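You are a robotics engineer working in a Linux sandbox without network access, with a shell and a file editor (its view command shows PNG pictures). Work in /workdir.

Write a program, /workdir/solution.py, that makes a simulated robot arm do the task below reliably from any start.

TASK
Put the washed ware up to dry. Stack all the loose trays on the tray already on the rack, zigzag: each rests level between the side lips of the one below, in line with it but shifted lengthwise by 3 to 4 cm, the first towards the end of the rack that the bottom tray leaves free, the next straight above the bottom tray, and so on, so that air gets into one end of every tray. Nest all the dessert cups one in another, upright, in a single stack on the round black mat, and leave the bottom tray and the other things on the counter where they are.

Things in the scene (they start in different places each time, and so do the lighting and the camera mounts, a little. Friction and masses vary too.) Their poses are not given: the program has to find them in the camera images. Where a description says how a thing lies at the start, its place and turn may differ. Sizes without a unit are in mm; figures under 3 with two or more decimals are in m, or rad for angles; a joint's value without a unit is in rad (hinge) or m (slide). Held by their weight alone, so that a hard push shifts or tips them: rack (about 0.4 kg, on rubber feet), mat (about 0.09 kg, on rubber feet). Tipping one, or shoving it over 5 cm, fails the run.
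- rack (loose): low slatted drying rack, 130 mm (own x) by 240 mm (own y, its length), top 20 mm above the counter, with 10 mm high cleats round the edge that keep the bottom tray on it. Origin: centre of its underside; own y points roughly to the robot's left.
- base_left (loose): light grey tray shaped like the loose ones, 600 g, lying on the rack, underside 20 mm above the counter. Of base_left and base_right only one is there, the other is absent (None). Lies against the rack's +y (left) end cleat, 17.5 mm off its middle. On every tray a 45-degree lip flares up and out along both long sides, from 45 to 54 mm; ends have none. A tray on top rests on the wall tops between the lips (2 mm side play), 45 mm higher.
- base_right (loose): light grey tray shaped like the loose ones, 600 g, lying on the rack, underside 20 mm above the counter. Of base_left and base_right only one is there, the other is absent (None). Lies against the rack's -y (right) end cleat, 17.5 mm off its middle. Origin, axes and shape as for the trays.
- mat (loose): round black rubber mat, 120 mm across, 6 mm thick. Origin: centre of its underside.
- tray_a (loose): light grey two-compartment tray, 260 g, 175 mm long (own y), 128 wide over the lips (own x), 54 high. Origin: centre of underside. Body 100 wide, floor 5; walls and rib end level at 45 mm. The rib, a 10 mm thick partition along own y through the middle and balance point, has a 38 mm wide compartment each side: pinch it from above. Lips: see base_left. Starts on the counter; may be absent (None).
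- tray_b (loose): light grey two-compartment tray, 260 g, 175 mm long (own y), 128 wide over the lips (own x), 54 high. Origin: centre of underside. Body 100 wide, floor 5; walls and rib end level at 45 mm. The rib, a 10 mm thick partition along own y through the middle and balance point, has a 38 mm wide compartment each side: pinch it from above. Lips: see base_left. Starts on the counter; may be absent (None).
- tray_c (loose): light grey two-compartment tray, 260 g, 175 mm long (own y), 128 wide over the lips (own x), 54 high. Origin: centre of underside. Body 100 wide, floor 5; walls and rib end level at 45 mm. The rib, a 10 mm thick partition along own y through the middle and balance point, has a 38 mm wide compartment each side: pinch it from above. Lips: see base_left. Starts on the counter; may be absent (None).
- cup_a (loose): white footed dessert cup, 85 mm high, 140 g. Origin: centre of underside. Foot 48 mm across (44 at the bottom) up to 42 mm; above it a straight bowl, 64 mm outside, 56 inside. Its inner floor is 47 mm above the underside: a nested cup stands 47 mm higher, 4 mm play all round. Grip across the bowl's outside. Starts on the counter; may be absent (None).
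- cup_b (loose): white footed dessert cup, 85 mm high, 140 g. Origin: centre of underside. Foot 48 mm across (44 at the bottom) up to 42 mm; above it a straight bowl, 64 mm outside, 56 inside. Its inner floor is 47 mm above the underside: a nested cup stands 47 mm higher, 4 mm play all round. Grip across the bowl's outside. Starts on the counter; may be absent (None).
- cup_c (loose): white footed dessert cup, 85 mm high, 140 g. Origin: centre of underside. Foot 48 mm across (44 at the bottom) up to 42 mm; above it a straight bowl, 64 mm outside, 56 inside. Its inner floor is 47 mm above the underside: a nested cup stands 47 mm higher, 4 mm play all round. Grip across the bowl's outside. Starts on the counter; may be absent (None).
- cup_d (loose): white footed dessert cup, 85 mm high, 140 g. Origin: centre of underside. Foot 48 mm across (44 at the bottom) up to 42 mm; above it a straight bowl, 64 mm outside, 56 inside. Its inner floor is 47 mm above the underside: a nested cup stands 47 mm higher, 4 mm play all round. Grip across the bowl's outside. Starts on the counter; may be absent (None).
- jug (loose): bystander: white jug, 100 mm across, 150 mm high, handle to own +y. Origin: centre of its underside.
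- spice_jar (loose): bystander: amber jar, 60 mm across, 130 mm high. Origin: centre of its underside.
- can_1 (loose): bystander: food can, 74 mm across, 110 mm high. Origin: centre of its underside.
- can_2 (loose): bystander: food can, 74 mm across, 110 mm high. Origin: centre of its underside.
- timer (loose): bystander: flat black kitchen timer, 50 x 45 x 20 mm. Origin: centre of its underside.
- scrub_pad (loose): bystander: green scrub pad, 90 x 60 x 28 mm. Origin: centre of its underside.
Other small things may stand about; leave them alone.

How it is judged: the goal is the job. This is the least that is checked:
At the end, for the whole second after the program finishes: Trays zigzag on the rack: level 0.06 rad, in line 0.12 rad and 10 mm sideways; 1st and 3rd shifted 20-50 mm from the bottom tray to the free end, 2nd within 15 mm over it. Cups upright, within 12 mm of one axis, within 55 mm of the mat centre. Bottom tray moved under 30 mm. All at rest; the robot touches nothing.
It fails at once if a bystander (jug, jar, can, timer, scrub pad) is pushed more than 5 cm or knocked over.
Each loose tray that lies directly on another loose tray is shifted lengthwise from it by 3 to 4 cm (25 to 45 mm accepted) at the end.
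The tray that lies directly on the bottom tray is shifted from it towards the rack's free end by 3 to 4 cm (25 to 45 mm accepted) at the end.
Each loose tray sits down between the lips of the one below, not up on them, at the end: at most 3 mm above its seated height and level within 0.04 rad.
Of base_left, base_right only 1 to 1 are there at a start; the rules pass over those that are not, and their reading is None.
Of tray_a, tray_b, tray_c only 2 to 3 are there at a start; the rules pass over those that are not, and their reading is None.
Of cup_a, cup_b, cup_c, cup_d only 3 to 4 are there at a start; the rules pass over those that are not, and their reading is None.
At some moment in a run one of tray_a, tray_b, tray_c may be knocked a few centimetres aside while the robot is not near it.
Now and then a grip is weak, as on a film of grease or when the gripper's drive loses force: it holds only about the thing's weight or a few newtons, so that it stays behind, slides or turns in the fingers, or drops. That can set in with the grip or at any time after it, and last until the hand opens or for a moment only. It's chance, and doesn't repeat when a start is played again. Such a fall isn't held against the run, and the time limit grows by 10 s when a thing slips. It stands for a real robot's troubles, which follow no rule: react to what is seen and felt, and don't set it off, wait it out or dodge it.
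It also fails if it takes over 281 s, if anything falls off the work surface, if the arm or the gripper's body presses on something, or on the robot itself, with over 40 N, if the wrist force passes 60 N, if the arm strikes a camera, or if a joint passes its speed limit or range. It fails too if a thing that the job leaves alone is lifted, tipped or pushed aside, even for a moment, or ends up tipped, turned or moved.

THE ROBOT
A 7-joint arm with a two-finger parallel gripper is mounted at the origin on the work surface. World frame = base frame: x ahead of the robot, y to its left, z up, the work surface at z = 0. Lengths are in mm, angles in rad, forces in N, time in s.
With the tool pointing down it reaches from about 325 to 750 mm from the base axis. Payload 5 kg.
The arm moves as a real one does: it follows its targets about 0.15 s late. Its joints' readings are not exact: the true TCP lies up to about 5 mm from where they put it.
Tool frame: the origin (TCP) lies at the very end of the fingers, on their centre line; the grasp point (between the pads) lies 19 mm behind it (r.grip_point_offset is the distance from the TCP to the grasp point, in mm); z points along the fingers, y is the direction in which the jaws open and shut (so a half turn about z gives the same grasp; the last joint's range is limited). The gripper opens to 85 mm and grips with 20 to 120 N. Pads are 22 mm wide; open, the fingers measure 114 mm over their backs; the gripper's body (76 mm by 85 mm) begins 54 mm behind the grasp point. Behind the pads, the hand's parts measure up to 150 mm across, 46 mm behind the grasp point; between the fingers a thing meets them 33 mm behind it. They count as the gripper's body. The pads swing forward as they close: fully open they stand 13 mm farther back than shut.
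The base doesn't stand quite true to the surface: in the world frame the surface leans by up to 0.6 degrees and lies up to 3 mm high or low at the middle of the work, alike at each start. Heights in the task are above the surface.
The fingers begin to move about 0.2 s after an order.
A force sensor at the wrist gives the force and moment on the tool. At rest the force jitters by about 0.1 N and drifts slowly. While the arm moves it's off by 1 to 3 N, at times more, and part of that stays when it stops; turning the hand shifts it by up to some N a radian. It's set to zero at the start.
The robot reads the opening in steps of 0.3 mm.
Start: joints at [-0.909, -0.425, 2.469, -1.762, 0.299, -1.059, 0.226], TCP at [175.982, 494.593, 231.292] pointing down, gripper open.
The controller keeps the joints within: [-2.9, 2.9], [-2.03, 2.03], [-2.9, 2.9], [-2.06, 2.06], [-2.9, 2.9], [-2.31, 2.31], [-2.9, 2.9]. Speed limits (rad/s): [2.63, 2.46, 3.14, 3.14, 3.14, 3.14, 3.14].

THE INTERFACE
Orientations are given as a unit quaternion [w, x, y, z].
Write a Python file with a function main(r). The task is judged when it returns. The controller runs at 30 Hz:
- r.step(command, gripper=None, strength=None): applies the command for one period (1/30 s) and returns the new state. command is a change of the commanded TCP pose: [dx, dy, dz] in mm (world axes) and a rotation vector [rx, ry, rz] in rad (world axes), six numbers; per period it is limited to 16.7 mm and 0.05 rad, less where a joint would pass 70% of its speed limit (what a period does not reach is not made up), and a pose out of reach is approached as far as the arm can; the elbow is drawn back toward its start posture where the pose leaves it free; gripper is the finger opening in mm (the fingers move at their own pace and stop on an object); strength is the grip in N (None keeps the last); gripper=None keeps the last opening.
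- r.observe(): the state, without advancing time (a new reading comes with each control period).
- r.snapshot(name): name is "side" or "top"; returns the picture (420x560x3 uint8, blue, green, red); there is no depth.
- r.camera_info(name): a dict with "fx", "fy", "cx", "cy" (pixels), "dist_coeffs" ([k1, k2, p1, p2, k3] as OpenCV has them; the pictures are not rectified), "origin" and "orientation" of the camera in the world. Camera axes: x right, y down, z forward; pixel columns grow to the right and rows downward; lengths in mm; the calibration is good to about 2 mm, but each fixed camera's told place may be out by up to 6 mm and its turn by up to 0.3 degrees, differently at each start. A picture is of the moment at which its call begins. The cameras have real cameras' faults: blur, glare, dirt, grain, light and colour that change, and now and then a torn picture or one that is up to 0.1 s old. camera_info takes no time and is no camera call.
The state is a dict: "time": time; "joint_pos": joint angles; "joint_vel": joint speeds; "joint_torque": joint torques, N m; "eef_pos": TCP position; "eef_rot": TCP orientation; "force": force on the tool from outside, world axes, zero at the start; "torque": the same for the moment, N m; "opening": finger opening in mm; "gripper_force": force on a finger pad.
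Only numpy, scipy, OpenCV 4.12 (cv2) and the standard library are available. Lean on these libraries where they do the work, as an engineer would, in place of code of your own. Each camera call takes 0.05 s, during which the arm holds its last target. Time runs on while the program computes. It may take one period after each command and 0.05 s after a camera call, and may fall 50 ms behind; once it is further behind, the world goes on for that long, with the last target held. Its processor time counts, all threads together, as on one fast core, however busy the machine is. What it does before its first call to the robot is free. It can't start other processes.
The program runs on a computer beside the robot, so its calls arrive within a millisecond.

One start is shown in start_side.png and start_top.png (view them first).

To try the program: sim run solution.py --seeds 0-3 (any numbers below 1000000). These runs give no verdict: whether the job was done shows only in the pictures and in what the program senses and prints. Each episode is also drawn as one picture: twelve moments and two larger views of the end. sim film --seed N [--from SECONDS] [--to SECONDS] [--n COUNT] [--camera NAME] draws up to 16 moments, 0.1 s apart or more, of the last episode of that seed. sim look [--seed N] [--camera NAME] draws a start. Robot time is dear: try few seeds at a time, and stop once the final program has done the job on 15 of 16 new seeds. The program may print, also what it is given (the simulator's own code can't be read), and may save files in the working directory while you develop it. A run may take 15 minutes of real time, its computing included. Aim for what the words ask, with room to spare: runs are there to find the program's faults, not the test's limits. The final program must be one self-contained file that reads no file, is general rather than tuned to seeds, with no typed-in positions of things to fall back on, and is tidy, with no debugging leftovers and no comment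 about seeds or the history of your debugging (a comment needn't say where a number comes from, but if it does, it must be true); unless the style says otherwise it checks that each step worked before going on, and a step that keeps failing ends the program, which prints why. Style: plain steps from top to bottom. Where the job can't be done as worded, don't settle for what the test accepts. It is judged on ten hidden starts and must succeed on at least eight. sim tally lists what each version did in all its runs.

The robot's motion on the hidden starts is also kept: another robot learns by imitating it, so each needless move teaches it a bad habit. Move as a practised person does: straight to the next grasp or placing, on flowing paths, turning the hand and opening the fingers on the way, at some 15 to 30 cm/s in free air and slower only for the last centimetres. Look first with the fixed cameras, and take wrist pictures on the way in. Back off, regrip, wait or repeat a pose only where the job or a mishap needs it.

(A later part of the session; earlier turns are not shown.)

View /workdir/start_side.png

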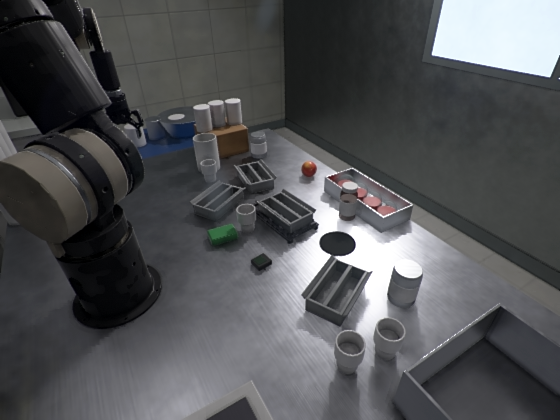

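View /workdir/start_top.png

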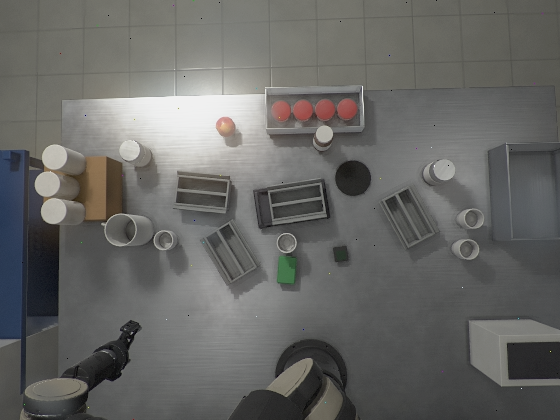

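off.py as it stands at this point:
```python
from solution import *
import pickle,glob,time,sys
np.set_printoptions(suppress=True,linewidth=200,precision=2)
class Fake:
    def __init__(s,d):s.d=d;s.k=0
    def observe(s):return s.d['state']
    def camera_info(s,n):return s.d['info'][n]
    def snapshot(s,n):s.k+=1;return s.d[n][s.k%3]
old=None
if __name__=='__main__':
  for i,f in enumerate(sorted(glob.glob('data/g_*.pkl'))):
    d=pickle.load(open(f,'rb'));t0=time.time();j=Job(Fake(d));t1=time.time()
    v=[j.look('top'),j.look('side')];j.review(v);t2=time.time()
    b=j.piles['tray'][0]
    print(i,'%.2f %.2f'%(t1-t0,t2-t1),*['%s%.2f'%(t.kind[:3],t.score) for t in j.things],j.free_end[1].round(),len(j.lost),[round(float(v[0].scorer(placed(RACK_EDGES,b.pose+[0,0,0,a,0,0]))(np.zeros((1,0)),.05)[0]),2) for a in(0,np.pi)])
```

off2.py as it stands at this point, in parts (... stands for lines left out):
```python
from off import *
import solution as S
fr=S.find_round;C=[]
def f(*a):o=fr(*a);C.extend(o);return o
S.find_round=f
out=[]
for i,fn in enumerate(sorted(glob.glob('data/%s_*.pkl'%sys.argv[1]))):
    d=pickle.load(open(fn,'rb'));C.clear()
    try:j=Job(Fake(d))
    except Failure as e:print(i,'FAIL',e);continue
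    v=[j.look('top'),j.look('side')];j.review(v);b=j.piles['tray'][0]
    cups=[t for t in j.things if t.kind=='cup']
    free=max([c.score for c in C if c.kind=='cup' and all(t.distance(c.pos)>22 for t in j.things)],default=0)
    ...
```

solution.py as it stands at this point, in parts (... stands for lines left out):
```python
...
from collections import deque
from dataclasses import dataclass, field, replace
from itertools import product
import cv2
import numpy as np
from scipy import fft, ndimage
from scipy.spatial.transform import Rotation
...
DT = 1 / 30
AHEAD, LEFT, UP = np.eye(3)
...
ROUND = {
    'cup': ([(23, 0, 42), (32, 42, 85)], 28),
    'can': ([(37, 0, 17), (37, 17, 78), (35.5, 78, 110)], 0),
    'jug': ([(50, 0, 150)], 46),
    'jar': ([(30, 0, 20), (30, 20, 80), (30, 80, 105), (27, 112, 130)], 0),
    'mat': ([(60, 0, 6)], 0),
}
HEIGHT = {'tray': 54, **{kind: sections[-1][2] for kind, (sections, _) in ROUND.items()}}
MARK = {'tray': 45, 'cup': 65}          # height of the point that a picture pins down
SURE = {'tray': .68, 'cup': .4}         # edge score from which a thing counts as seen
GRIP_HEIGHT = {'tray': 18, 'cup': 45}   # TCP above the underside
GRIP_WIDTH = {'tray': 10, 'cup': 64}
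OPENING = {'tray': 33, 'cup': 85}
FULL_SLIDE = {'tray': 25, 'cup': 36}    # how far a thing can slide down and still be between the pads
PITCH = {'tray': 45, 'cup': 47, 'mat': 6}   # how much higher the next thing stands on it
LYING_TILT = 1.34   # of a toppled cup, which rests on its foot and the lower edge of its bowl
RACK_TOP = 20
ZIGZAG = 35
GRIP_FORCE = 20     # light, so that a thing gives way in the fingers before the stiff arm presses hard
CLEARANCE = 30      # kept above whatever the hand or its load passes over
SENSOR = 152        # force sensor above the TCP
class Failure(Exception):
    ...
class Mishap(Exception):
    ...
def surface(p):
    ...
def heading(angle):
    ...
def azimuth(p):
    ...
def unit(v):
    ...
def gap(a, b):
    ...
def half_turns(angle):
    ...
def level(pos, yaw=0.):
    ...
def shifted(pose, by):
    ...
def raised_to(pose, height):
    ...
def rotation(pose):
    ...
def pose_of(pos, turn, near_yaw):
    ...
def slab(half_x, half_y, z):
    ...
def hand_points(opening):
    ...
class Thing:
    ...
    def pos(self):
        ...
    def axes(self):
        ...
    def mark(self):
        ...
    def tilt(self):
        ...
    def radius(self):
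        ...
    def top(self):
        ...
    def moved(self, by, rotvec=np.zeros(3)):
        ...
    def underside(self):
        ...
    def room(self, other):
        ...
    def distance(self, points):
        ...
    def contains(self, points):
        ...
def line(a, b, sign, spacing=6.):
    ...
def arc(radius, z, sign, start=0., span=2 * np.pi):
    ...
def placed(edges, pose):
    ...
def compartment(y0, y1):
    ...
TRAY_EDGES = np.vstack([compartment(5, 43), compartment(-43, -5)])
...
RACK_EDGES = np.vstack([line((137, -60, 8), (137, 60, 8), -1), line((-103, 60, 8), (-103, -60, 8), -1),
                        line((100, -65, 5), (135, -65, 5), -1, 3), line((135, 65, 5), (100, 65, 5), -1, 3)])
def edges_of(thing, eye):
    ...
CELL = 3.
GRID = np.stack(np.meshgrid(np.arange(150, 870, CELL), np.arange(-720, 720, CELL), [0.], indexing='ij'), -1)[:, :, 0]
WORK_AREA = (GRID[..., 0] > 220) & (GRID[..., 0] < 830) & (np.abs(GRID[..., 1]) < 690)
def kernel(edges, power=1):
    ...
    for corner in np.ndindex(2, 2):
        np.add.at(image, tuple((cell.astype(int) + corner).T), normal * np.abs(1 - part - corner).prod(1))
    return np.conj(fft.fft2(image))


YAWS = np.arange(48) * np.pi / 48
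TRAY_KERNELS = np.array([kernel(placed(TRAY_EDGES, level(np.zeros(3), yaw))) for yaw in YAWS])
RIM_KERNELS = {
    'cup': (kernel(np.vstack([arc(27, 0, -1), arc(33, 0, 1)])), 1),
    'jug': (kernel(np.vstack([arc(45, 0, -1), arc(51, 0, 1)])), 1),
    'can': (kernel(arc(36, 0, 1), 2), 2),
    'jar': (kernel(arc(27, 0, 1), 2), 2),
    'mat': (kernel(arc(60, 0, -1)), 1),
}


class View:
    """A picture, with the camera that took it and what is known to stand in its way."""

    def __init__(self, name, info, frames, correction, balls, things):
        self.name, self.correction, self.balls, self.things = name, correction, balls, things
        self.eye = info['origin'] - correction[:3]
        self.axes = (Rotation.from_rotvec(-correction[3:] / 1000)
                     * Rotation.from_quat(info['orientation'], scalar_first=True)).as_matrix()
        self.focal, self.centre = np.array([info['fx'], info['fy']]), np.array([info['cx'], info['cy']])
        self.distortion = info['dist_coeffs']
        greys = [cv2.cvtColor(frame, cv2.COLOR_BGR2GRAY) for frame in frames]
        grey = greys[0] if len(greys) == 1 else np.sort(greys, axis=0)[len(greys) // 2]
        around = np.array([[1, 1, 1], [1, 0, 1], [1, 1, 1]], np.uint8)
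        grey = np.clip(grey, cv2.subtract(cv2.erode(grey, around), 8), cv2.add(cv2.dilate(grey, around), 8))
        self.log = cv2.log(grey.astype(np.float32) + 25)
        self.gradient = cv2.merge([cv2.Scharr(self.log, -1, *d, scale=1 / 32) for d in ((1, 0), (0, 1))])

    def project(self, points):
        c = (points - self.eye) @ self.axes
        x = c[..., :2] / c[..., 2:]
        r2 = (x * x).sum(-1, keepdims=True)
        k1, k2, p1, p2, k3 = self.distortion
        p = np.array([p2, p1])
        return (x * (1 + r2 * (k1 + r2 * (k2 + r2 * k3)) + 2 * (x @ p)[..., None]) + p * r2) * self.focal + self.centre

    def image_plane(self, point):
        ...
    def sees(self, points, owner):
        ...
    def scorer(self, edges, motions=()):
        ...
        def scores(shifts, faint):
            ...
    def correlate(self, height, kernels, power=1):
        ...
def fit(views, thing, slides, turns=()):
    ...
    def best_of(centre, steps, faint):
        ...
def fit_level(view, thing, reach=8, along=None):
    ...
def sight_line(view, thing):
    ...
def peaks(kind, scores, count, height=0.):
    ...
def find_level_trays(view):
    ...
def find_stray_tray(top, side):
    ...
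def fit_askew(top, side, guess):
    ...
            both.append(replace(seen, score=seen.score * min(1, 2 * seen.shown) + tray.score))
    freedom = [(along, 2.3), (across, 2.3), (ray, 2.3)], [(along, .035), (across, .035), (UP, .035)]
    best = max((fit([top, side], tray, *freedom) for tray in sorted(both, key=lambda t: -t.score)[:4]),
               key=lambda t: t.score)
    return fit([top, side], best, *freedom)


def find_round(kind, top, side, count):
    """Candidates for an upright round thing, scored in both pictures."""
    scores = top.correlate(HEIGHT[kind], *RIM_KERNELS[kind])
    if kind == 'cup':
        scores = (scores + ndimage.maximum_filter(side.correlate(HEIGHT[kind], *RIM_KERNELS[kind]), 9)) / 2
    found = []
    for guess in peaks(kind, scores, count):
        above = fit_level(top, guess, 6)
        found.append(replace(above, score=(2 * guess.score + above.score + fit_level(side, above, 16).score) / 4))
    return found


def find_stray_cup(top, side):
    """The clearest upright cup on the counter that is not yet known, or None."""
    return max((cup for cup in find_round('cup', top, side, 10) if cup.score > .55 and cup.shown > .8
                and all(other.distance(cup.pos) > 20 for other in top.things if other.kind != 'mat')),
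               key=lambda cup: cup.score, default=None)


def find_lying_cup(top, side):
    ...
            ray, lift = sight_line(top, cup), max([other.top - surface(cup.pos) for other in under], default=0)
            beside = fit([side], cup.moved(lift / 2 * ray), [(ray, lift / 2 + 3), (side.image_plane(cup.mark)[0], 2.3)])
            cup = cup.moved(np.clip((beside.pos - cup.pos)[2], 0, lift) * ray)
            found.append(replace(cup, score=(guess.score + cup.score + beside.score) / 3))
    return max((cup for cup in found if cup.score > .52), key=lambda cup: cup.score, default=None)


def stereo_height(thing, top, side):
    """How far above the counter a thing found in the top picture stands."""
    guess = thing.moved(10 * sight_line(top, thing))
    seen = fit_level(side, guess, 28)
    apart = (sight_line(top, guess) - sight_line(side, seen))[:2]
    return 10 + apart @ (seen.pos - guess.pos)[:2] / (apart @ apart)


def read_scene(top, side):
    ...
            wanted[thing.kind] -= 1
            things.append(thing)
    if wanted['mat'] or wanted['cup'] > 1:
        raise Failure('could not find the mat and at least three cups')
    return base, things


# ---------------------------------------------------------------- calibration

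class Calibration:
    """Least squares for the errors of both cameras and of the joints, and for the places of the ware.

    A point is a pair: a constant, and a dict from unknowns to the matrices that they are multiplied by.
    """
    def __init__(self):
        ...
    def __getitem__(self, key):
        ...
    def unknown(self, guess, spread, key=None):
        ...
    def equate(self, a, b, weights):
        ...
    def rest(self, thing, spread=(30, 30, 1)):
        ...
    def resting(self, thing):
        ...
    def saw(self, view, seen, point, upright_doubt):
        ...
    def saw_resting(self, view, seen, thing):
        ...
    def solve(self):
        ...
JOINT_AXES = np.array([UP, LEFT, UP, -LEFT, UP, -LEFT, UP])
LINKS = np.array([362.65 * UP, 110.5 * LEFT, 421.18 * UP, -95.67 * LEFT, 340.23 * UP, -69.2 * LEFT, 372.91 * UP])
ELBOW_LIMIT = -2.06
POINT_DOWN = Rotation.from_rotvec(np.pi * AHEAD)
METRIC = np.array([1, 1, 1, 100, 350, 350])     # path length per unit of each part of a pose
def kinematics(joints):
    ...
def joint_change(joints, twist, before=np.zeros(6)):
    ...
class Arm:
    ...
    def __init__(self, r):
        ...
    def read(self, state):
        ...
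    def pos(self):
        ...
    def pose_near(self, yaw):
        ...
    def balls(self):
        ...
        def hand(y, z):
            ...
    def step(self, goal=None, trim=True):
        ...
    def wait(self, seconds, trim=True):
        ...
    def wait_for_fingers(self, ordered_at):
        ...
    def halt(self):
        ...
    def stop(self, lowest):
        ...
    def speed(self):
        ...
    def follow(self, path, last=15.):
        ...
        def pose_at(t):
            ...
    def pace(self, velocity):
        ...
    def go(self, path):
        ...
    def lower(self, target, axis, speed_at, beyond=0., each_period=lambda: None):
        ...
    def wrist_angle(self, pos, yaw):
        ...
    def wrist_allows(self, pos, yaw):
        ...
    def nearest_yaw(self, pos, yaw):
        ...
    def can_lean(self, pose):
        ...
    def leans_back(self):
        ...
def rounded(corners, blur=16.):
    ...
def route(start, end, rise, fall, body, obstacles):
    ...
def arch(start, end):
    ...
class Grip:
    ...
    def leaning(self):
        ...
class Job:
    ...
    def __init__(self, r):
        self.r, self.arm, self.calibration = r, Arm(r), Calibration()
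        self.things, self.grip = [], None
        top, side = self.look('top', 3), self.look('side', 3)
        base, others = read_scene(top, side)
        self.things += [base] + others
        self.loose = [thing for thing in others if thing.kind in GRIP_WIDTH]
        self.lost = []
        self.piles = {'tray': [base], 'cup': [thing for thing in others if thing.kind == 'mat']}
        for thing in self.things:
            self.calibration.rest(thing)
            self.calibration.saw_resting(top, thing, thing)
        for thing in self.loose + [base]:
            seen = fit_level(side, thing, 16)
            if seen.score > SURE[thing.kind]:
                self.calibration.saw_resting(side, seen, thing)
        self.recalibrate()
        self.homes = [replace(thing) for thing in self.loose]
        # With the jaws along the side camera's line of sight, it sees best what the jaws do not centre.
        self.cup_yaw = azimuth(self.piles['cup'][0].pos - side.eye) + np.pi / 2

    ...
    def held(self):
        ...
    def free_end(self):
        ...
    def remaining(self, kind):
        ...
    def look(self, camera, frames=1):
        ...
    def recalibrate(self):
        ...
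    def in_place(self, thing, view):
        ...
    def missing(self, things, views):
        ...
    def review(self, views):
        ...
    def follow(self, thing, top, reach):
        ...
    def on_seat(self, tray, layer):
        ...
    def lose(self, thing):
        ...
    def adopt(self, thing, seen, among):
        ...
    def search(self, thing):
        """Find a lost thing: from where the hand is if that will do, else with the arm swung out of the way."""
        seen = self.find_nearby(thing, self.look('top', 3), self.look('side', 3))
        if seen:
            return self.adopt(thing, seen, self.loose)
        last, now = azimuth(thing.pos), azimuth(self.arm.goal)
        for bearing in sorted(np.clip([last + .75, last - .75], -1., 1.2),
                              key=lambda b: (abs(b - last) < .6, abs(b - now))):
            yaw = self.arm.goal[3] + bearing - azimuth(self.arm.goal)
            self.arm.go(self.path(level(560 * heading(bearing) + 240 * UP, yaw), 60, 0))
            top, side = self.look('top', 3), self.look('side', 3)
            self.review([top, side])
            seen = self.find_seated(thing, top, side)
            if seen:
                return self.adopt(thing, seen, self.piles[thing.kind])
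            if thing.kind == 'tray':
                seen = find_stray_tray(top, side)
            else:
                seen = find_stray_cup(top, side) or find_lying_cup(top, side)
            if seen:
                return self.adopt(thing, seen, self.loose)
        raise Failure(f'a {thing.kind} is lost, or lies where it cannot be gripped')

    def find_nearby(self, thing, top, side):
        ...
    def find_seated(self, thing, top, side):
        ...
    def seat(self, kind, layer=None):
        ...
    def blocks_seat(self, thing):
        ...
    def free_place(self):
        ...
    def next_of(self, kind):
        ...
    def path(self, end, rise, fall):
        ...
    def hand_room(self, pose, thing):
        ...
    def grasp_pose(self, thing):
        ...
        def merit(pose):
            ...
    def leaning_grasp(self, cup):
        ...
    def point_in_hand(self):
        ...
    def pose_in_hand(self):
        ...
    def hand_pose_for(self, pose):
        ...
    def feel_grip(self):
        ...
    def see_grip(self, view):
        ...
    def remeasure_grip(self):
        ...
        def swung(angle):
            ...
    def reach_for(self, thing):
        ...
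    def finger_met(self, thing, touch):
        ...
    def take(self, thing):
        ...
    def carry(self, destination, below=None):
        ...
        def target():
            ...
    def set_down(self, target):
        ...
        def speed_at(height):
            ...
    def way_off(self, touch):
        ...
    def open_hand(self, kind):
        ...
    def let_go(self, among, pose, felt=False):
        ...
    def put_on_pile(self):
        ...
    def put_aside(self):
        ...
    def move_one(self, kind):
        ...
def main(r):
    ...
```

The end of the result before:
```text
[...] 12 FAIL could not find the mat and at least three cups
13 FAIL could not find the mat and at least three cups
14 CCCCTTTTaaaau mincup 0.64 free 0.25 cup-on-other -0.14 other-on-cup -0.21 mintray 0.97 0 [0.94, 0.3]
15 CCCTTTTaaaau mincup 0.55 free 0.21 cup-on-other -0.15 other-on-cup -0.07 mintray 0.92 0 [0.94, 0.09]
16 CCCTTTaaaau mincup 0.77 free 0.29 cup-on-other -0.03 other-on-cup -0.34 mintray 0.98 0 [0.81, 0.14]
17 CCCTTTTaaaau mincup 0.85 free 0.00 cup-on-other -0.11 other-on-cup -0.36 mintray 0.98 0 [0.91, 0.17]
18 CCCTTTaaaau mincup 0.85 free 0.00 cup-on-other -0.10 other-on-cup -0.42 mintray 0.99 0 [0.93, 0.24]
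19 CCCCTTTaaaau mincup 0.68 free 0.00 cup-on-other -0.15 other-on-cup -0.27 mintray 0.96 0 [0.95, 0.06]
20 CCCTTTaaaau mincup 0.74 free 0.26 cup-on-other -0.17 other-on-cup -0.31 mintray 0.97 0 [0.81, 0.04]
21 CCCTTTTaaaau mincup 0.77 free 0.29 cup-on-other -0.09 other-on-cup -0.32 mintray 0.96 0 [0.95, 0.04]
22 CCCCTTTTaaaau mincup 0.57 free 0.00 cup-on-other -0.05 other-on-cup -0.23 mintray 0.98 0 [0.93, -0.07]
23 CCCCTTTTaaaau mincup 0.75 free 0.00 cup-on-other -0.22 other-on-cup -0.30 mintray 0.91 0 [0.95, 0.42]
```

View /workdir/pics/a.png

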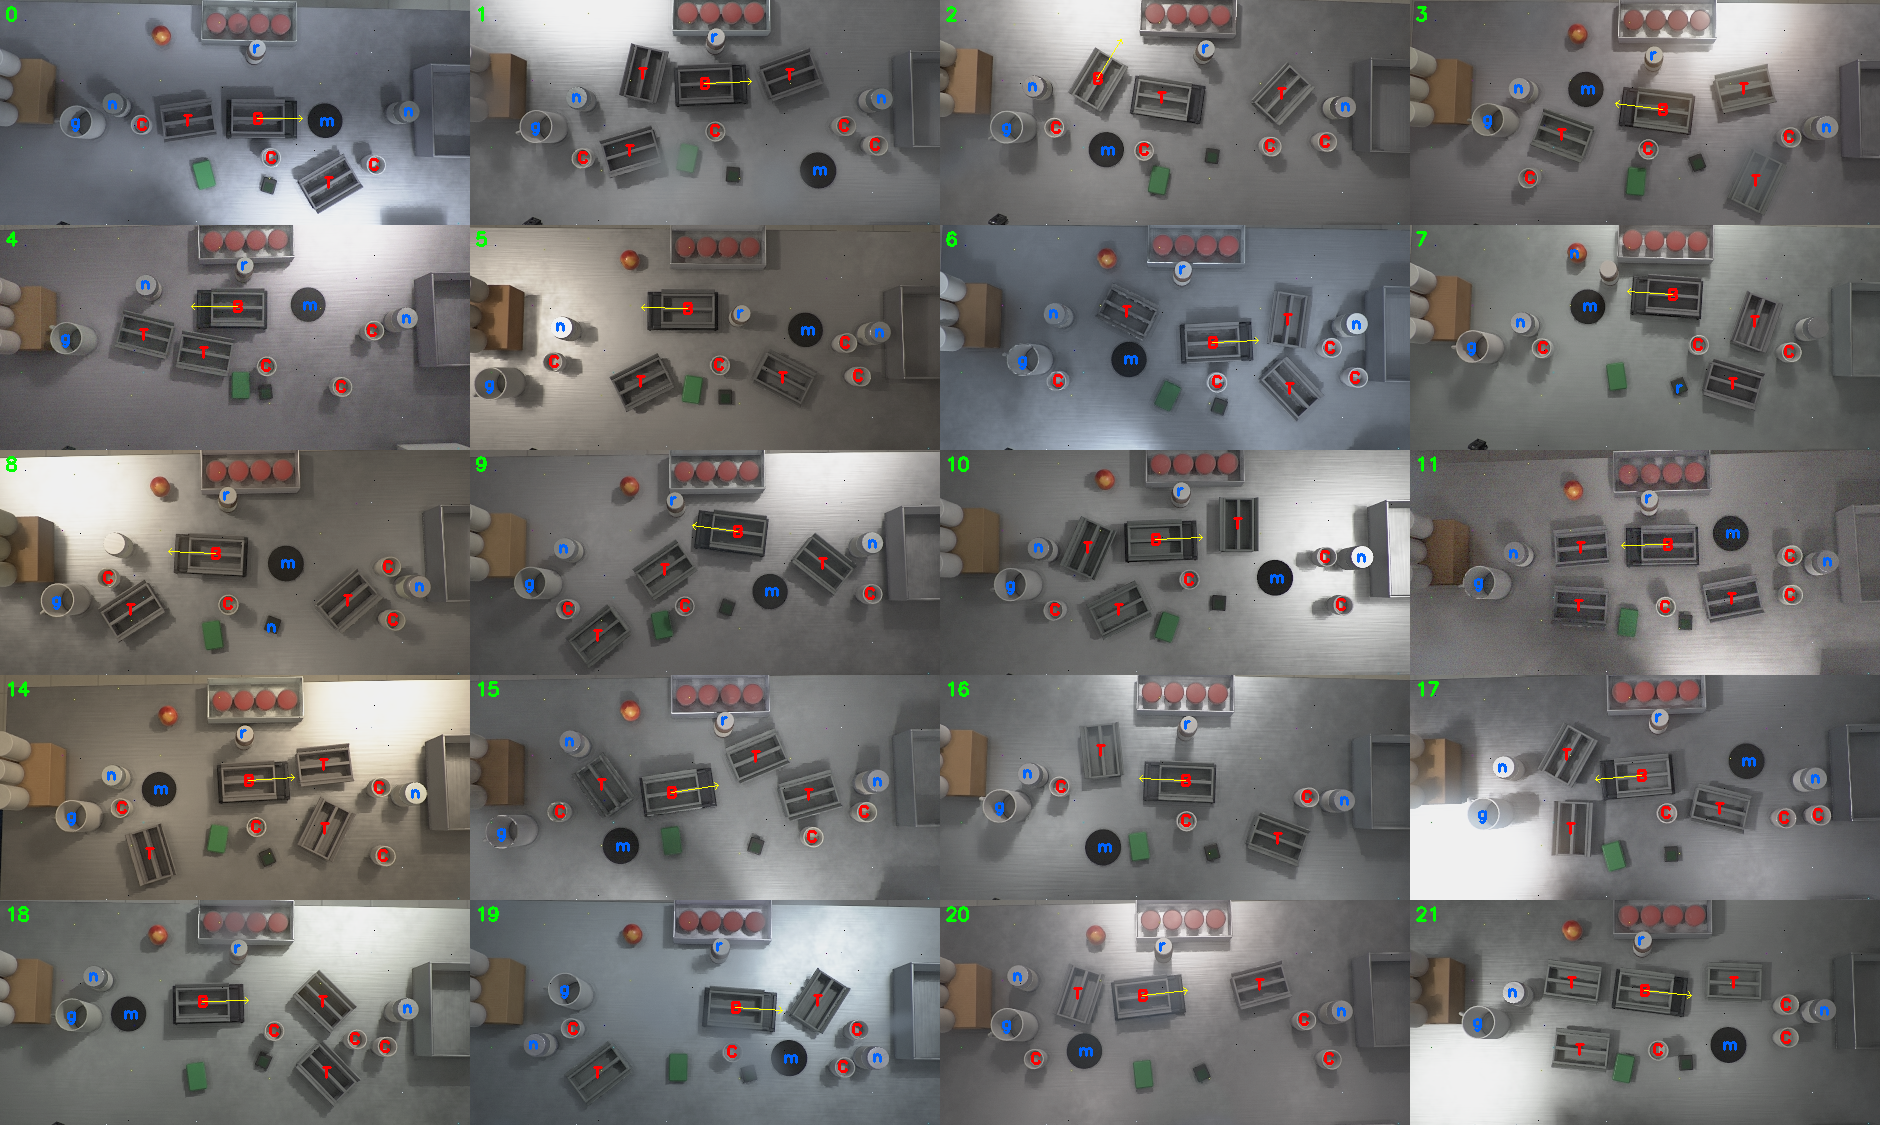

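```bash
cd /workdir && cat > t4.py <<'E'
from off import *
import solution as S
fs=sorted(glob.glob('data/h_*.pkl'));rows=[]
for i in map(int,sys.argv[1:]):
    d=pickle.load(open(fs[i],'rb'));j=Job.__new__(Job);j.r=Fake(d);j.arm=Arm(j.r);j.calibration=Calibration();j.things=[];j.grip=None
    top,side=j.look('top',3),j.look('side',3);print('==',i)
    for kind,n in(('mat',2),('cup',7),('can',5),('jar',3)):
        sc=top.correlate(HEIGHT[kind],*RIM_KERNELS[kind]);s2=ndimage.maximum_filter(side.correlate(HEIGHT[kind],*RIM_KERNELS[kind]),9);o=[]
        for g in peaks(kind,sc,n):
            a=fit_level(top,g,6);b=fit_level(side,a,16);k=np.unravel_index(gap(GRID,g.pos).argmin(),sc.shape)
            o.append('(%d,%d %.2f %.2f|%.2f %.2f v%.1f)'%(*g.pos[:2],g.score,s2[k],a.score,b.score,b.shown))
        print(kind,*o)
    rows.append(np.hstack([cv2.resize(d['top'][0][95:320,60:530],None,fx=2,fy=2),cv2.resize(d['side'][0][115:340,130:480],None,fx=2,fy=2)]))
cv2.imwrite('pics/a.png',np.vstack(rows))
E
OMP_NUM_THREADS=1 python3 t4.py 7 8 12 13
```

View /workdir/pics/a.png

```text
== 7
mat (654,225 0.99 0.97|0.93 0.87 v1.0) (402,126 0.53 0.60|0.34 0.57 v1.0)
cup (510,-444 0.93 0.90|0.83 0.80 v1.0) (504,360 0.91 0.62|0.83 0.39 v1.0) (528,-144 0.89 0.87|0.85 0.71 v1.0) (585,429 0.56 0.15|0.66 0.10 v1.0) (660,-3 0.41 0.07|0.42 0.14 v1.0) (594,-531 0.41 0.08|0.45 0.07 v1.0) (390,-195 0.39 0.23|0.51 0.11 v1.0)
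can (510,-423 0.69 0.05|0.36 0.24 v1.0) (582,417 0.69 0.22|0.66 0.29 v1.0) (804,255 0.60 0.01|0.41 0.17 v1.0) (498,351 0.59 0.23|0.48 0.24 v1.0) (390,-75 0.55 0.12|0.45 0.16 v1.0)
jar (501,351 0.91 0.35|0.57 0.29 v1.0) (522,-132 0.89 0.19|0.61 0.25 v1.0) (504,-426 0.83 0.28|0.53 0.27 v1.0)
== 8
mat (567,-147 0.99 0.99|0.94 0.93 v1.0) (450,552 0.66 0.35|0.49 0.21 v1.0)
cup (546,-462 0.88 0.72|0.76 0.57 v1.0) (435,48 0.87 0.51|0.94 0.71 v1.0) (378,-468 0.86 0.89|0.87 0.76 v1.0) (483,-549 0.62 0.14|0.63 0.19 v1.0) (633,405 0.50 0.11|0.53 0.39 v1.0) (528,429 0.44 0.81|0.70 0.53 v1.0) (570,141 0.39 0.19|0.45 0.18 v1.0)
can (483,-537 0.69 0.71|0.64 0.69 v1.0) (384,-450 0.58 0.16|0.31 0.28 v1.0) (369,-81 0.53 0.15|0.47 0.19 v1.0) (549,-441 0.52 0.04|0.36 0.18 v1.0) (441,54 0.52 0.10|0.61 0.20 v1.0)
jar (768,45 0.93 0.58|0.71 0.60 v1.0) (435,48 0.88 0.17|0.87 0.31 v1.0) (381,-450 0.84 0.21|0.60 0.28 v1.0)
== 12
mat (543,357 0.99 0.92|0.93 0.89 v1.0) (513,513 0.57 0.23|0.46 0.14 v1.0)
cup (513,-429 0.90 0.93|0.85 0.80 v1.0) (456,-18 0.82 0.59|0.86 0.55 v1.0) (525,-543 0.68 0.17|0.69 0.30 v1.0) (654,501 0.62 0.20|0.66 0.08 v1.0) (546,-108 0.37 0.24|0.34 0.21 v1.0) (630,-378 0.36 0.27|0.32 0.12 v1.0) (744,66 0.35 0.13|0.52 0.36 v1.0)
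can (522,-528 0.76 0.72|0.68 0.71 v1.0) (651,492 0.72 0.58|0.75 0.60 v1.0) (453,-15 0.67 0.15|0.68 0.26 v1.0) (513,-414 0.66 0.15|0.31 0.30 v1.0) (741,63 0.60 0.37|0.50 0.42 v1.0)
jar (750,66 0.94 0.92|0.79 0.71 v1.0) (513,-411 0.79 0.30|0.58 0.40 v1.0) (459,-21 0.70 0.10|0.68 0.38 v1.0)
== 13
mat (618,246 0.99 0.99|0.94 0.93 v1.0) (390,141 0.53 0.63|0.39 0.49 v1.0)
cup (441,45 0.90 0.74|0.93 0.71 v1.0) (483,-339 0.84 0.92|0.91 0.73 v1.0) (630,456 0.63 0.19|0.62 0.33 v1.0) (582,-519 0.55 0.24|0.58 0.30 v1.0) (414,489 0.38 0.51|0.53 0.62 v1.0) (477,273 0.35 0.24|0.41 0.24 v1.0) (423,-222 0.34 0.18|0.29 0.22 v1.0)
can (483,-327 0.80 0.13|0.47 0.20 v1.0) (582,-507 0.69 0.82|0.71 0.72 v1.0) (624,447 0.69 0.90|0.63 0.60 v1.0) (804,246 0.58 0.17|0.32 0.21 v1.0) (624,378 0.54 0.17|0.35 0.36 v1.0)
jar (765,48 0.87 0.94|0.71 0.47 v1.0) (417,471 0.84 0.13|0.52 0.21 v1.0) (486,-327 0.83 0.28|0.67 0.26 v1.0)
```

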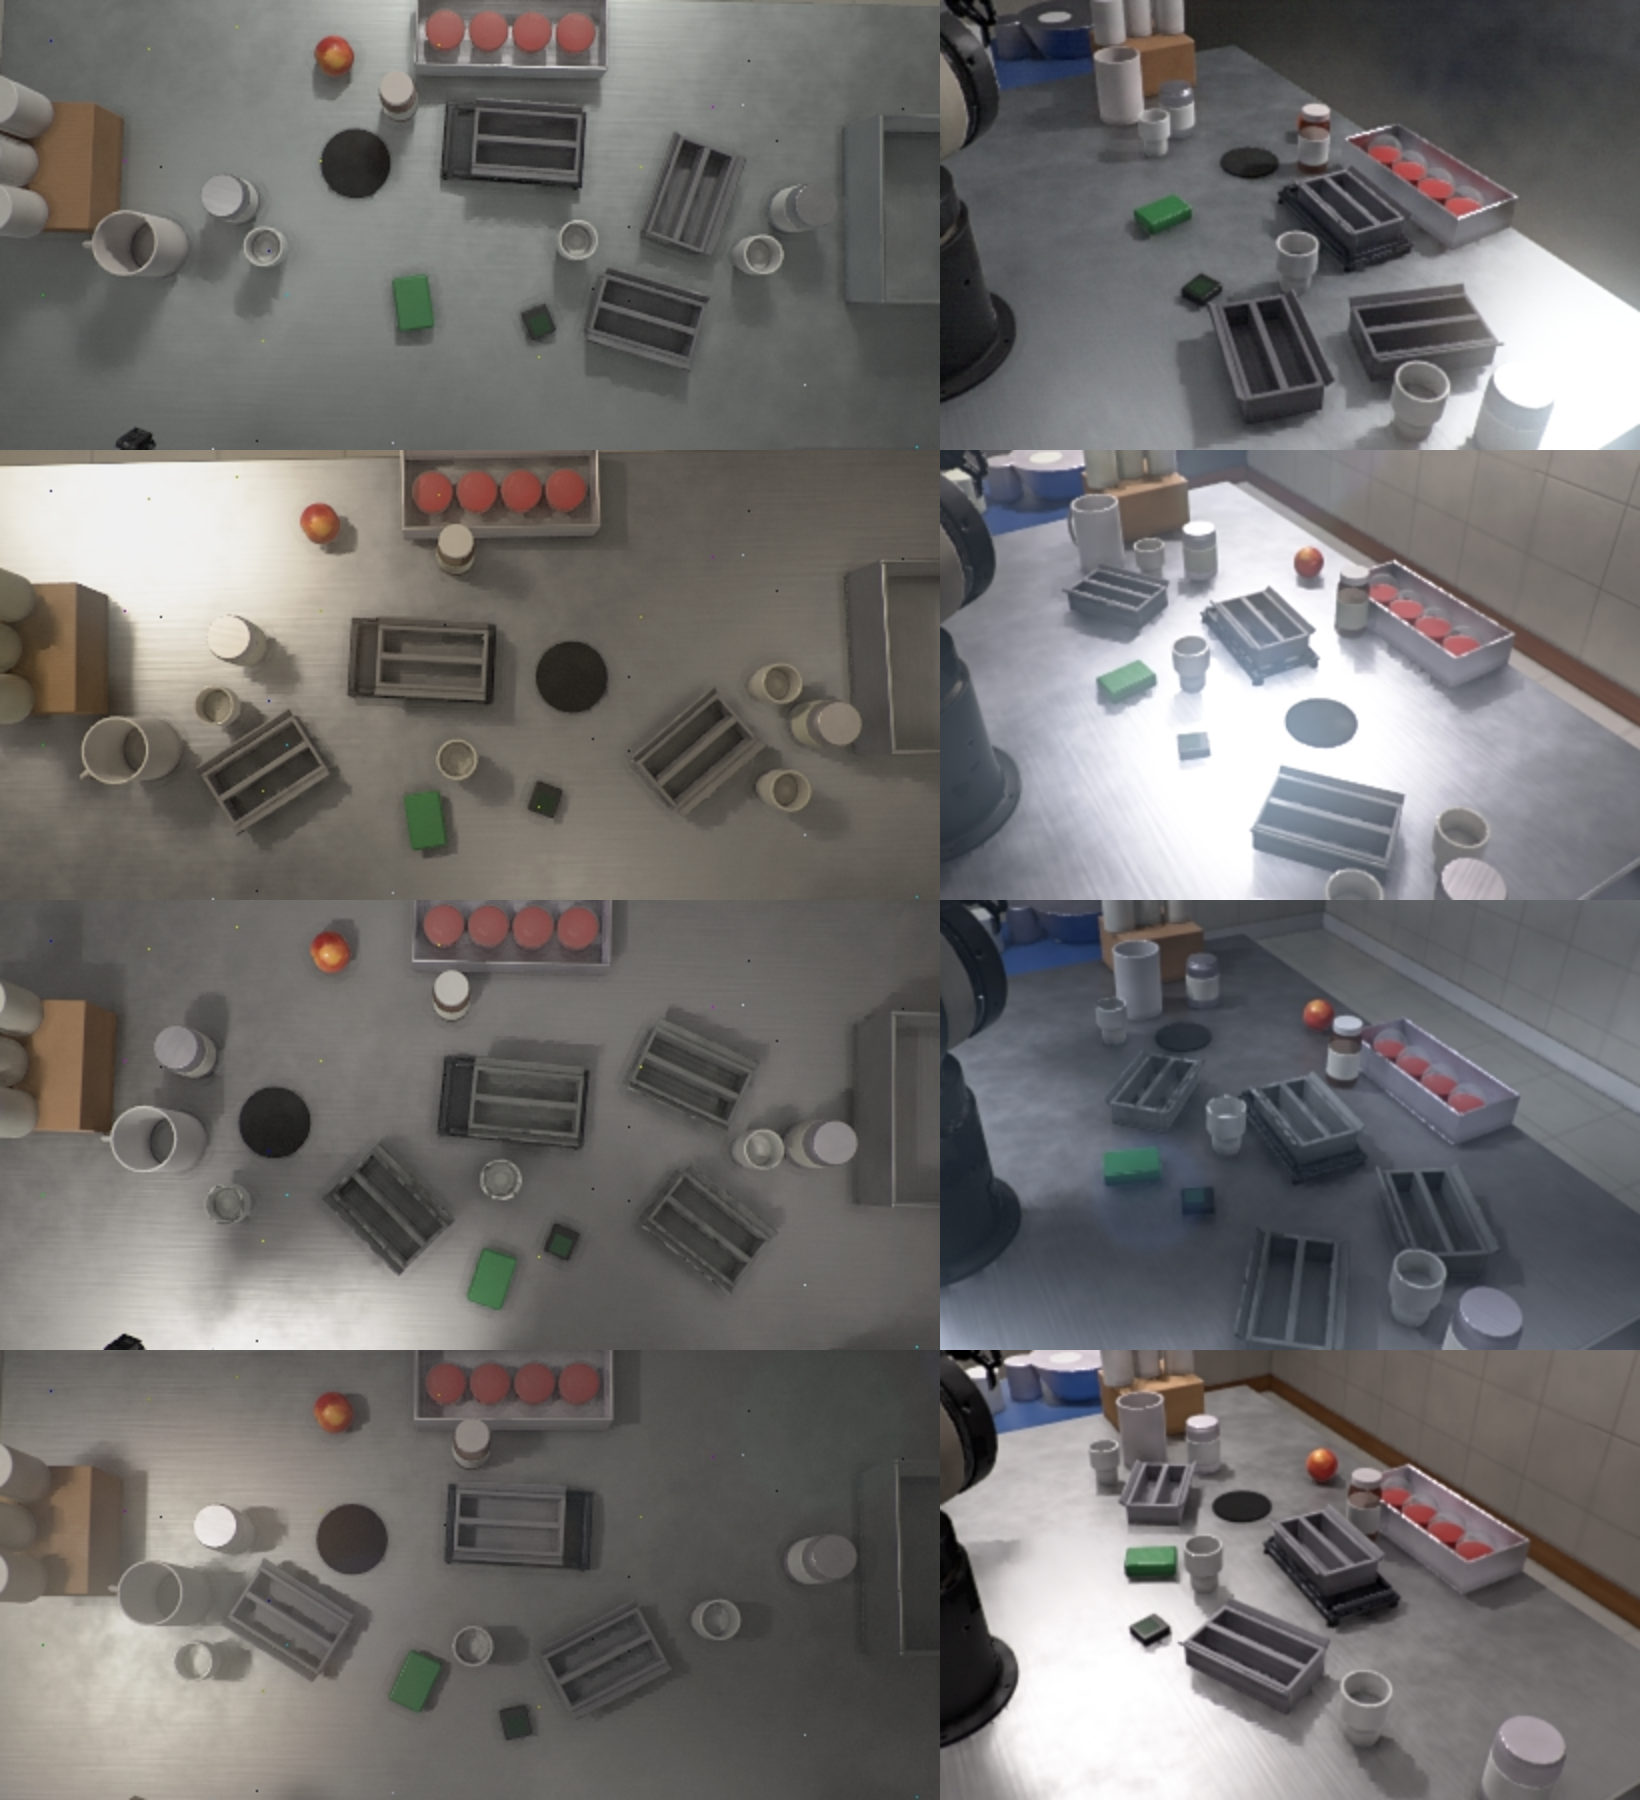

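```bash
cd /workdir && cp solution.py v8.py && python3 - <<'E'
s=open('solution.py').read()
def rep(a,b,n=1):
    global s
    assert s.count(a)==n,(a,s.count(a)); s=s.replace(a,b)
def between(a,b,new):
    global s
    i=s.index(a);j=s.index(b,i);s=s[:i]+new+s[j:]
between("        self.name, self.correction, self.balls","        self.focal,",'''        self.name, self.info, self.balls, self.things = name, info, balls, things
        self.correct(correction)
''')
rep('''    def project(self, points):''','''    def correct(self, correction):
        """Allow for the error in the camera's told place (mm) and turn (mrad)."""
        self.correction, self.eye = correction, self.info['origin'] - correction[:3]
        self.axes = (Rotation.from_rotvec(-correction[3:] / 1000)
                     * Rotation.from_quat(self.info['orientation'], scalar_first=True)).as_matrix()

    def project(self, points):''')
between("RIM_KERNELS = {","class View:",'''

''')
between("def find_round(","def find_stray_cup(",'''def find_round(kind, top, side):
    """Candidates for an upright round thing on the counter, scored in both pictures."""
    sections, bore = ROUND[kind]
    radius, _, height = sections[-1]
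    rims = [(arc(radius + .5, 0, 1), 2)] + [(arc(bore - 1, 0, -1), 1)] * (bore > 0)
    above, beside = (np.mean([view.correlate(height, kernel(rim, power), power) for rim, power in rims], 0)
                     for view in (top, side))
    found = []
    for guess in peaks(kind, above + ndimage.maximum_filter(beside, 3), 25):
        both = fit([top, side], guess, [(AHEAD, 5), (LEFT, 5)])
        seen = [fit_level(view, both, 1.2) for view in (top, side)]
        found.append(replace(seen[0], score=(seen[0].score + seen[1].score + guess.score / 2) / 3))
    return found


''')
rep("find_round('cup', top, side, 10)","find_round('cup', top, side)")
between("def stereo_height(","# ---------------------------------------------------------------- calibration",'''def find_trays_and_mat(top):
    """The bottom tray, with its yaw towards the rack's free end, the loose trays and the mat."""
    trays = find_level_trays(top)
    if not 3 <= len(trays) <= 4:
        raise Failure(f'found {len(trays)} trays, not 3 or 4')
    racked = [fit_level(top, tray.moved(RACK_TOP * sight_line(top, tray))) for tray in trays]
    ways = [replace(tray, pose=tray.pose + [0, 0, 0, turn, 0, 0]) for tray in racked for turn in (0, np.pi)]
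    base = max(ways, key=lambda tray: top.scorer(placed(RACK_EDGES, tray.pose))(np.zeros((1, 0)), .05)[0])
    mat = fit_level(top, peaks('mat', top.correlate(HEIGHT['mat'], kernel(arc(60, 0, -1))), 1)[0])
    if mat.score < .7:
        raise Failure('could not find the mat')
    return base, [tray for tray in trays if tray.label is not base.label], mat


def find_tall_things(top, side):
    """The cups, and what has to be steered clear of. They look alike, so each place goes to the kind it fits best."""
    wanted, found = {'jug': 1, 'cup': 4, 'can': 2, 'jar': 1}, []
    for thing in sorted((t for kind in wanted for t in find_round(kind, top, side)), key=lambda t: -t.score):
        free = all(other.distance(thing.pos) > 22 for other in top.things + found)
        if free and wanted[thing.kind] and thing.score > (.4 if thing.kind == 'cup' else .25):
            wanted[thing.kind] -= 1
            found.append(thing)
    if wanted['cup'] > 1:
        raise Failure('found fewer than three cups')
    return found


''')
between("        top, side = self.look('top', 3), self.look('side', 3)\n        base, others","    @property\n    def held",'''        top, side = self.look('top', 5), self.look('side', 5)
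        base, trays, mat = find_trays_and_mat(top)
        self.enter([base, mat] + trays, top, side, 16)
        self.enter(find_tall_things(top, side), top, side, 5)
        self.piles = {'tray': [base], 'cup': [mat]}
        self.loose, self.lost = trays + [thing for thing in self.things if thing.kind == 'cup'], []
        self.homes = [replace(thing) for thing in self.loose]
        # With the jaws along the side camera's line of sight, it sees best what the jaws do not centre.
        self.cup_yaw = azimuth(mat.pos - side.eye) + np.pi / 2

    def enter(self, things, top, side, reach):
        """Add things found in the top picture, and bring the two cameras into line on them."""
        self.things += things
        for thing in things:
            self.calibration.rest(thing)
            self.calibration.saw_resting(top, thing, thing)
            seen = fit_level(side, thing, reach)
            if seen.score > SURE.get(thing.kind, 1):
                self.calibration.saw_resting(side, seen, thing)
        self.recalibrate()
        for view in (top, side):
            view.correct(self.calibration[view.name])

''')
rep("SURE = {'tray': .68, 'cup': .4}         # edge","SURE = {'tray': .68, 'cup': .4, 'mat': .7}      # edge")
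rep("if mat.score < .7:","if mat.score < SURE['mat']:")
open('solution.py','w').write(s)
E
cat > off2.py <<'E'
from off import *
import solution as S
from multiprocessing import Pool
fr=S.find_round;C=[]
def f(*a):o=fr(*a);C.extend(o);return o
S.find_round=f
def one(a):
    i,fn=a;d=pickle.load(open(fn,'rb'));C.clear();t0=time.time()
    try:j=Job(Fake(d))
    except Failure as e:return '%d FAIL %s'%(i,e),d['top'][0][95:320,60:530]
    t0=time.time()-t0;v=[j.look('top'),j.look('side')];j.review(v);b=j.piles['tray'][0];o='%2d %.1fs'%(i,t0)
    for k in('cup','can','jar','jug'):
        T=[t for t in j.things if t.kind==k]
        free=max([c.score for c in C if c.kind==k and all(t.distance(c.pos)>22 for t in j.things)],default=0)
        conf=min([t.score-max([c.score for c in C if c.kind!=k and t.distance(c.pos)<22],default=0) for t in T],default=0)
        o+=' | %s%d min %.2f free %.2f lead %.2f'%(k,len(T),min([t.score for t in T],default=0),free,conf)
    rs=sorted(float(v[0].scorer(placed(RACK_EDGES,t.pose+[0,0,0,a,0,0]))(np.zeros((1,0)),.05)[0]) for a in(0,np.pi) for t in j.things if t.kind=='tray')
    o+=' rack %.2f %.2f lost %d'%(rs[-1],rs[-2],len(j.lost));im=d['top'][0].copy()
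    for t in j.things:
        u=v[0].project(t.mark).astype(int);cv2.putText(im,{'cup':'C','tray':'B' if t is b else 'T','can':'n','jar':'r','jug':'g','mat':'m'}[t.kind],(u[0]-5,u[1]+5),0,.5,(0,0,255) if t.kind in('cup','tray') else (255,100,0),2)
    cv2.arrowedLine(im,v[0].project(b.mark).astype(int),v[0].project(b.mark+150*j.free_end).astype(int),(0,255,255),1);cv2.putText(im,str(i),(65,115),0,.6,(0,255,0),2)
    return o,im[95:320,60:530]
with Pool(4) as P:R=P.map(one,list(enumerate(sum([sorted(glob.glob('data/%s_*.pkl'%k)) for k in sys.argv[1:]],[]))))
print(*[r[0] for r in R],sep='\n');out=[r[1] for r in R[:24]]
cv2.imwrite('pics/a.png',np.vstack([np.hstack(out[i:i+4]) for i in range(0,len(out)//4*4,4)]))
E
OMP_NUM_THREADS=1 python3 off2.py h g
```

```text
 0 1.0s | cup4 min 0.42 free 0.39 lead -0.01 | can2 min 0.50 free 0.32 lead 0.13 | jar1 min 0.74 free 0.33 lead 0.36 | jug1 min 0.69 free 0.41 lead 0.30 rack 0.97 0.13 lost 0
 1 1.0s | cup4 min 0.72 free 0.45 lead 0.28 | can2 min 0.62 free 0.33 lead 0.22 | jar1 min 0.72 free 0.41 lead 0.47 | jug1 min 0.73 free 0.35 lead 0.39 rack 0.89 0.33 lost 0
 2 0.9s | cup4 min 0.72 free 0.35 lead 0.27 | can2 min 0.56 free 0.34 lead 0.17 | jar1 min 0.74 free 0.36 lead 0.51 | jug1 min 0.77 free 0.27 lead 0.44 rack 0.95 0.23 lost 0
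 3 1.0s | cup3 min 0.68 free 0.35 lead 0.26 | can2 min 0.60 free 0.29 lead 0.26 | jar1 min 0.70 free 0.35 lead 0.26 | jug1 min 0.68 free 0.28 lead 0.41 rack 0.94 0.35 lost 0
 4 0.9s | cup3 min 0.81 free 0.36 lead 0.29 | can2 min 0.62 free 0.23 lead 0.23 | jar1 min 0.69 free 0.32 lead 0.32 | jug1 min 0.69 free 0.35 lead 0.37 rack 0.84 0.21 lost 0
 5 0.8s | cup4 min 0.64 free 0.44 lead 0.22 | can2 min 0.61 free 0.42 lead 0.21 | jar1 min 0.79 free 0.39 lead 0.47 | jug1 min 0.68 free 0.30 lead 0.68 rack 0.95 0.34 lost 0
 6 1.0s | cup4 min 0.65 free 0.38 lead 0.24 | can2 min 0.59 free 0.31 lead 0.19 | jar1 min 0.76 free 0.32 lead 0.38 | jug1 min 0.55 free 0.33 lead 0.26 rack 0.97 0.29 lost 0
 7 0.9s | cup4 min 0.40 free 0.34 lead 0.05 | can2 min 0.45 free 0.30 lead 0.11 | jar1 min 0.65 free 0.35 lead 0.29 | jug1 min 0.68 free 0.37 lead 0.36 rack 0.78 0.21 lost 0
 8 0.9s | cup4 min 0.66 free 0.45 lead 0.27 | can2 min 0.63 free 0.38 lead 0.22 | jar1 min 0.68 free 0.45 lead 0.38 | jug1 min 0.72 free 0.33 lead 0.42 rack 0.97 0.34 lost 0
 9 1.0s | cup3 min 0.62 free 0.40 lead 0.22 | can2 min 0.57 free 0.35 lead 0.29 | jar1 min 0.72 free 0.44 lead 0.34 | jug1 min 0.63 free 0.37 lead 0.31 rack 0.94 0.31 lost 0
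10 0.9s | cup4 min 0.65 free 0.39 lead 0.13 | can2 min 0.54 free 0.34 lead 0.23 | jar1 min 0.79 free 0.39 lead 0.33 | jug1 min 0.67 free 0.42 lead 0.33 rack 0.97 0.30 lost 0
11 0.9s | cup3 min 0.54 free 0.36 lead 0.10 | can2 min 0.52 free 0.33 lead 0.22 | jar1 min 0.58 free 0.32 lead 0.21 | jug1 min 0.58 free 0.36 lead 0.29 rack 0.97 0.20 lost 0
12 0.9s | cup3 min 0.46 free 0.37 lead 0.22 | can2 min 0.65 free 0.27 lead 0.27 | jar1 min 0.80 free 0.35 lead 0.41 | jug1 min 0.73 free 0.30 lead 0.40 rack 0.96 0.23 lost 0
13 0.8s | cup3 min 0.58 free 0.36 lead 0.20 | can2 min 0.70 free 0.40 lead 0.29 | jar1 min 0.71 free 0.38 lead 0.51 | jug1 min 0.75 free 0.35 lead 0.53 rack 0.94 0.10 lost 0
14 0.8s | cup4 min 0.58 free 0.47 lead 0.15 | can2 min 0.60 free 0.45 lead 0.25 | jar1 min 0.70 free 0.44 lead 0.37 | jug1 min 0.63 free 0.26 lead 0.33 rack 0.94 0.29 lost 0
15 0.9s | cup3 min 0.62 free 0.37 lead 0.31 | can2 min 0.64 free 0.29 lead 0.26 | jar1 min 0.71 free 0.35 lead 0.34 | jug1 min 0.61 free 0.35 lead 0.34 rack 0.94 0.25 lost 0
16 0.9s | cup4 min 0.49 free 0.31 lead 0.11 | can2 min 0.52 free 0.31 lead 0.11 | jar1 min 0.76 free 0.33 lead 0.46 | jug1 min 0.71 free 0.31 lead 0.39 rack 0.81 0.20 lost 0
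17 0.8s | cup3 min 0.85 free 0.35 lead 0.27 | can2 min 0.70 free 0.33 lead 0.27 | jar1 min 0.76 free 0.35 lead 0.41 | jug1 min 0.68 free 0.33 lead 0.41 rack 0.92 0.34 lost 0
18 0.9s | cup3 min 0.81 free 0.36 lead 0.33 | can2 min 0.55 free 0.33 lead 0.19 | jar1 min 0.73 free 0.29 lead 0.42 | jug1 min 0.65 free 0.37 lead 0.29 rack 0.92 0.25 lost 0
19 0.9s | cup4 min 0.71 free 0.47 lead 0.22 | can2 min 0.62 free 0.34 lead 0.18 | jar1 min 0.73 free 0.30 lead 0.35 | jug1 min 0.69 free 0.30 lead 0.35 rack 0.95 0.42 lost 0
20 0.9s | cup3 min 0.71 free 0.38 lead 0.25 | can2 min 0.60 free 0.34 lead 0.24 | jar1 min 0.76 free 0.35 lead 0.38 | jug1 min 0.76 free 0.41 lead 0.43 rack 0.82 0.21 lost 0
21 0.9s | cup4 min 0.44 free 0.29 lead 0.18 | can2 min 0.70 free 0.36 lead 0.27 | jar1 min 0.78 free 0.31 lead 0.44 | jug1 min 0.73 free 0.40 lead 0.42 rack 0.95 0.31 lost 0
22 0.9s | cup4 min 0.58 free 0.47 lead 0.20 | can2 min 0.55 free 0.31 lead 0.23 | jar1 min 0.70 free 0.34 lead 0.33 | jug1 min 0.61 free 0.32 lead 0.30 rack 0.92 0.27 lost 0
23 0.9s | cup4 min 0.73 free 0.50 lead 0.28 | can2 min 0.66 free 0.39 lead 0.24 | jar1 min 0.79 free 0.48 lead 0.45 | jug1 min 0.75 free 0.32 lead 0.38 rack 0.95 0.41 lost 0
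24 0.8s | cup3 min 0.74 free 0.35 lead 0.26 | can2 min 0.65 free 0.31 lead 0.25 | jar1 min 0.70 free 0.39 lead 0.48 | jug1 min 0.66 free 0.31 lead 0.29 rack 0.98 0.29 lost 0
25 0.9s | cup4 min 0.40 free 0.36 lead 0.03 | can2 min 0.68 free 0.27 lead 0.27 | jar1 min 0.75 free 0.30 lead 0.38 | jug1 min 0.74 free 0.37 lead 0.38 rack 0.96 0.19 lost 0
26 0.9s | cup4 min 0.68 free 0.40 lead 0.26 | can2 min 0.61 free 0.40 lead 0.18 | jar1 min 0.77 free 0.41 lead 0.43 | jug1 min 0.72 free 0.29 lead 0.45 rack 0.90 0.48 lost 0
27 0.8s | cup4 min 0.65 free 0.44 lead 0.22 | can2 min 0.55 free 0.38 lead 0.18 | jar1 min 0.79 free 0.38 lead 0.37 | jug1 min 0.67 free 0.28 lead 0.35 rack 0.90 0.18 lost 0
28 0.9s | cup4 min 0.70 free 0.50 lead 0.27 | can2 min 0.67 free 0.36 lead 0.21 | jar1 min 0.69 free 0.37 lead 0.41 | jug1 min 0.70 free 0.35 lead 0.44 rack 0.93 0.46 lost 0
29 0.8s | cup4 min 0.65 free 0.34 lead 0.16 | can2 min 0.56 free 0.28 lead 0.19 | jar1 min 0.76 free 0.35 lead 0.37 | jug1 min 0.63 free 0.32 lead 0.36 rack 0.92 0.49 lost 0
30 0.9s | cup3 min 0.64 free 0.34 lead 0.29 | can2 min 0.51 free 0.32 lead 0.19 | jar1 min 0.75 free 0.37 lead 0.34 | jug1 min 0.58 free 0.31 lead 0.26 rack 0.98 0.16 lost 0
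31 0.9s | cup3 min 0.74 free 0.31 lead 0.34 | can2 min 0.57 free 0.33 lead 0.21 | jar1 min 0.76 free 0.35 lead 0.38 | jug1 min 0.66 free 0.27 lead 0.30 rack 0.97 0.24 lost 0
32 0.9s | cup4 min 0.68 free 0.39 lead 0.23 | can2 min 0.59 free 0.30 lead 0.24 | jar1 min 0.76 free 0.36 lead 0.40 | jug1 min 0.66 free 0.39 lead 0.28 rack 0.98 0.45 lost 0
33 0.9s | cup3 min 0.62 free 0.37 lead 0.32 | can2 min 0.62 free 0.29 lead 0.26 | jar1 min 0.73 free 0.36 lead 0.36 | jug1 min 0.71 free 0.33 lead 0.45 rack 0.92 0.34 lost 0
34 0.9s | cup3 min 0.65 free 0.32 lead 0.24 | can2 min 0.62 free 0.32 lead 0.25 | jar1 min 0.79 free 0.32 lead 0.38 | jug1 min 0.71 free 0.43 lead 0.41 rack 0.96 0.30 lost 0
35 0.9s | cup3 min 0.59 free 0.30 lead 0.23 | can2 min 0.56 free 0.30 lead 0.15 | jar1 min 0.74 free 0.30 lead 0.32 | jug1 min 0.56 free 0.33 lead 0.24 rack 0.95 0.22 lost 0
36 0.9s | cup4 min 0.43 free 0.37 lead 0.06 | can2 min 0.57 free 0.33 lead 0.18 | jar1 min 0.77 free 0.31 lead 0.34 | jug1 min 0.70 free 0.40 lead 0.36 rack 0.93 0.30 lost 0
37 0.9s | cup4 min 0.62 free 0.35 lead 0.28 | can2 min 0.58 free 0.27 lead 0.19 | jar1 min 0.77 free 0.35 lead 0.41 | jug1 min 0.78 free 0.41 lead 0.48 rack 0.76 0.40 lost 0
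38 0.9s | cup4 min 0.68 free 0.49 lead 0.18 | can2 min 0.36 free 0.29 lead 0.13 | jar1 min 0.69 free 0.29 lead 0.36 | jug1 min 0.71 free 0.29 lead 0.40 rack 0.97 0.19 lost 0
39 0.9s | cup3 min 0.67 free 0.35 lead 0.25 | can2 min 0.55 free 0.29 lead 0.13 | jar1 min 0.68 free 0.32 lead 0.36 | jug1 min 0.66 free 0.35 lead 0.32 rack 0.93 0.20 lost 0
40 0.9s | cup3 min 0.70 free 0.34 lead 0.19 | can2 min 0.58 free 0.31 lead 0.20 | jar1 min 0.78 free 0.33 lead 0.38 | jug1 min 0.68 free 0.30 lead 0.31 rack 0.96 0.18 lost 0
41 0.9s | cup3 min 0.62 free 0.36 lead 0.19 | can2 min 0.52 free 0.29 lead 0.17 | jar1 min 0.71 free 0.35 lead 0.33 | jug1 min 0.64 free 0.31 lead 0.33 rack 0.96 0.23 lost 0
42 1.0s | cup4 min 0.66 free 0.39 lead 0.29 | can2 min 0.65 free 0.31 lead 0.30 | jar1 min 0.77 free 0.34 lead 0.46 | jug1 min 0.73 free 0.28 lead 0.44 rack 0.96 0.28 lost 0
43 0.9s | cup3 min 0.65 free 0.37 lead 0.22 | can2 min 0.67 free 0.31 lead 0.27 | jar1 min 0.71 free 0.34 lead 0.37 | jug1 min 0.70 free 0.33 lead 0.37 rack 0.96 0.28 lost 0
```

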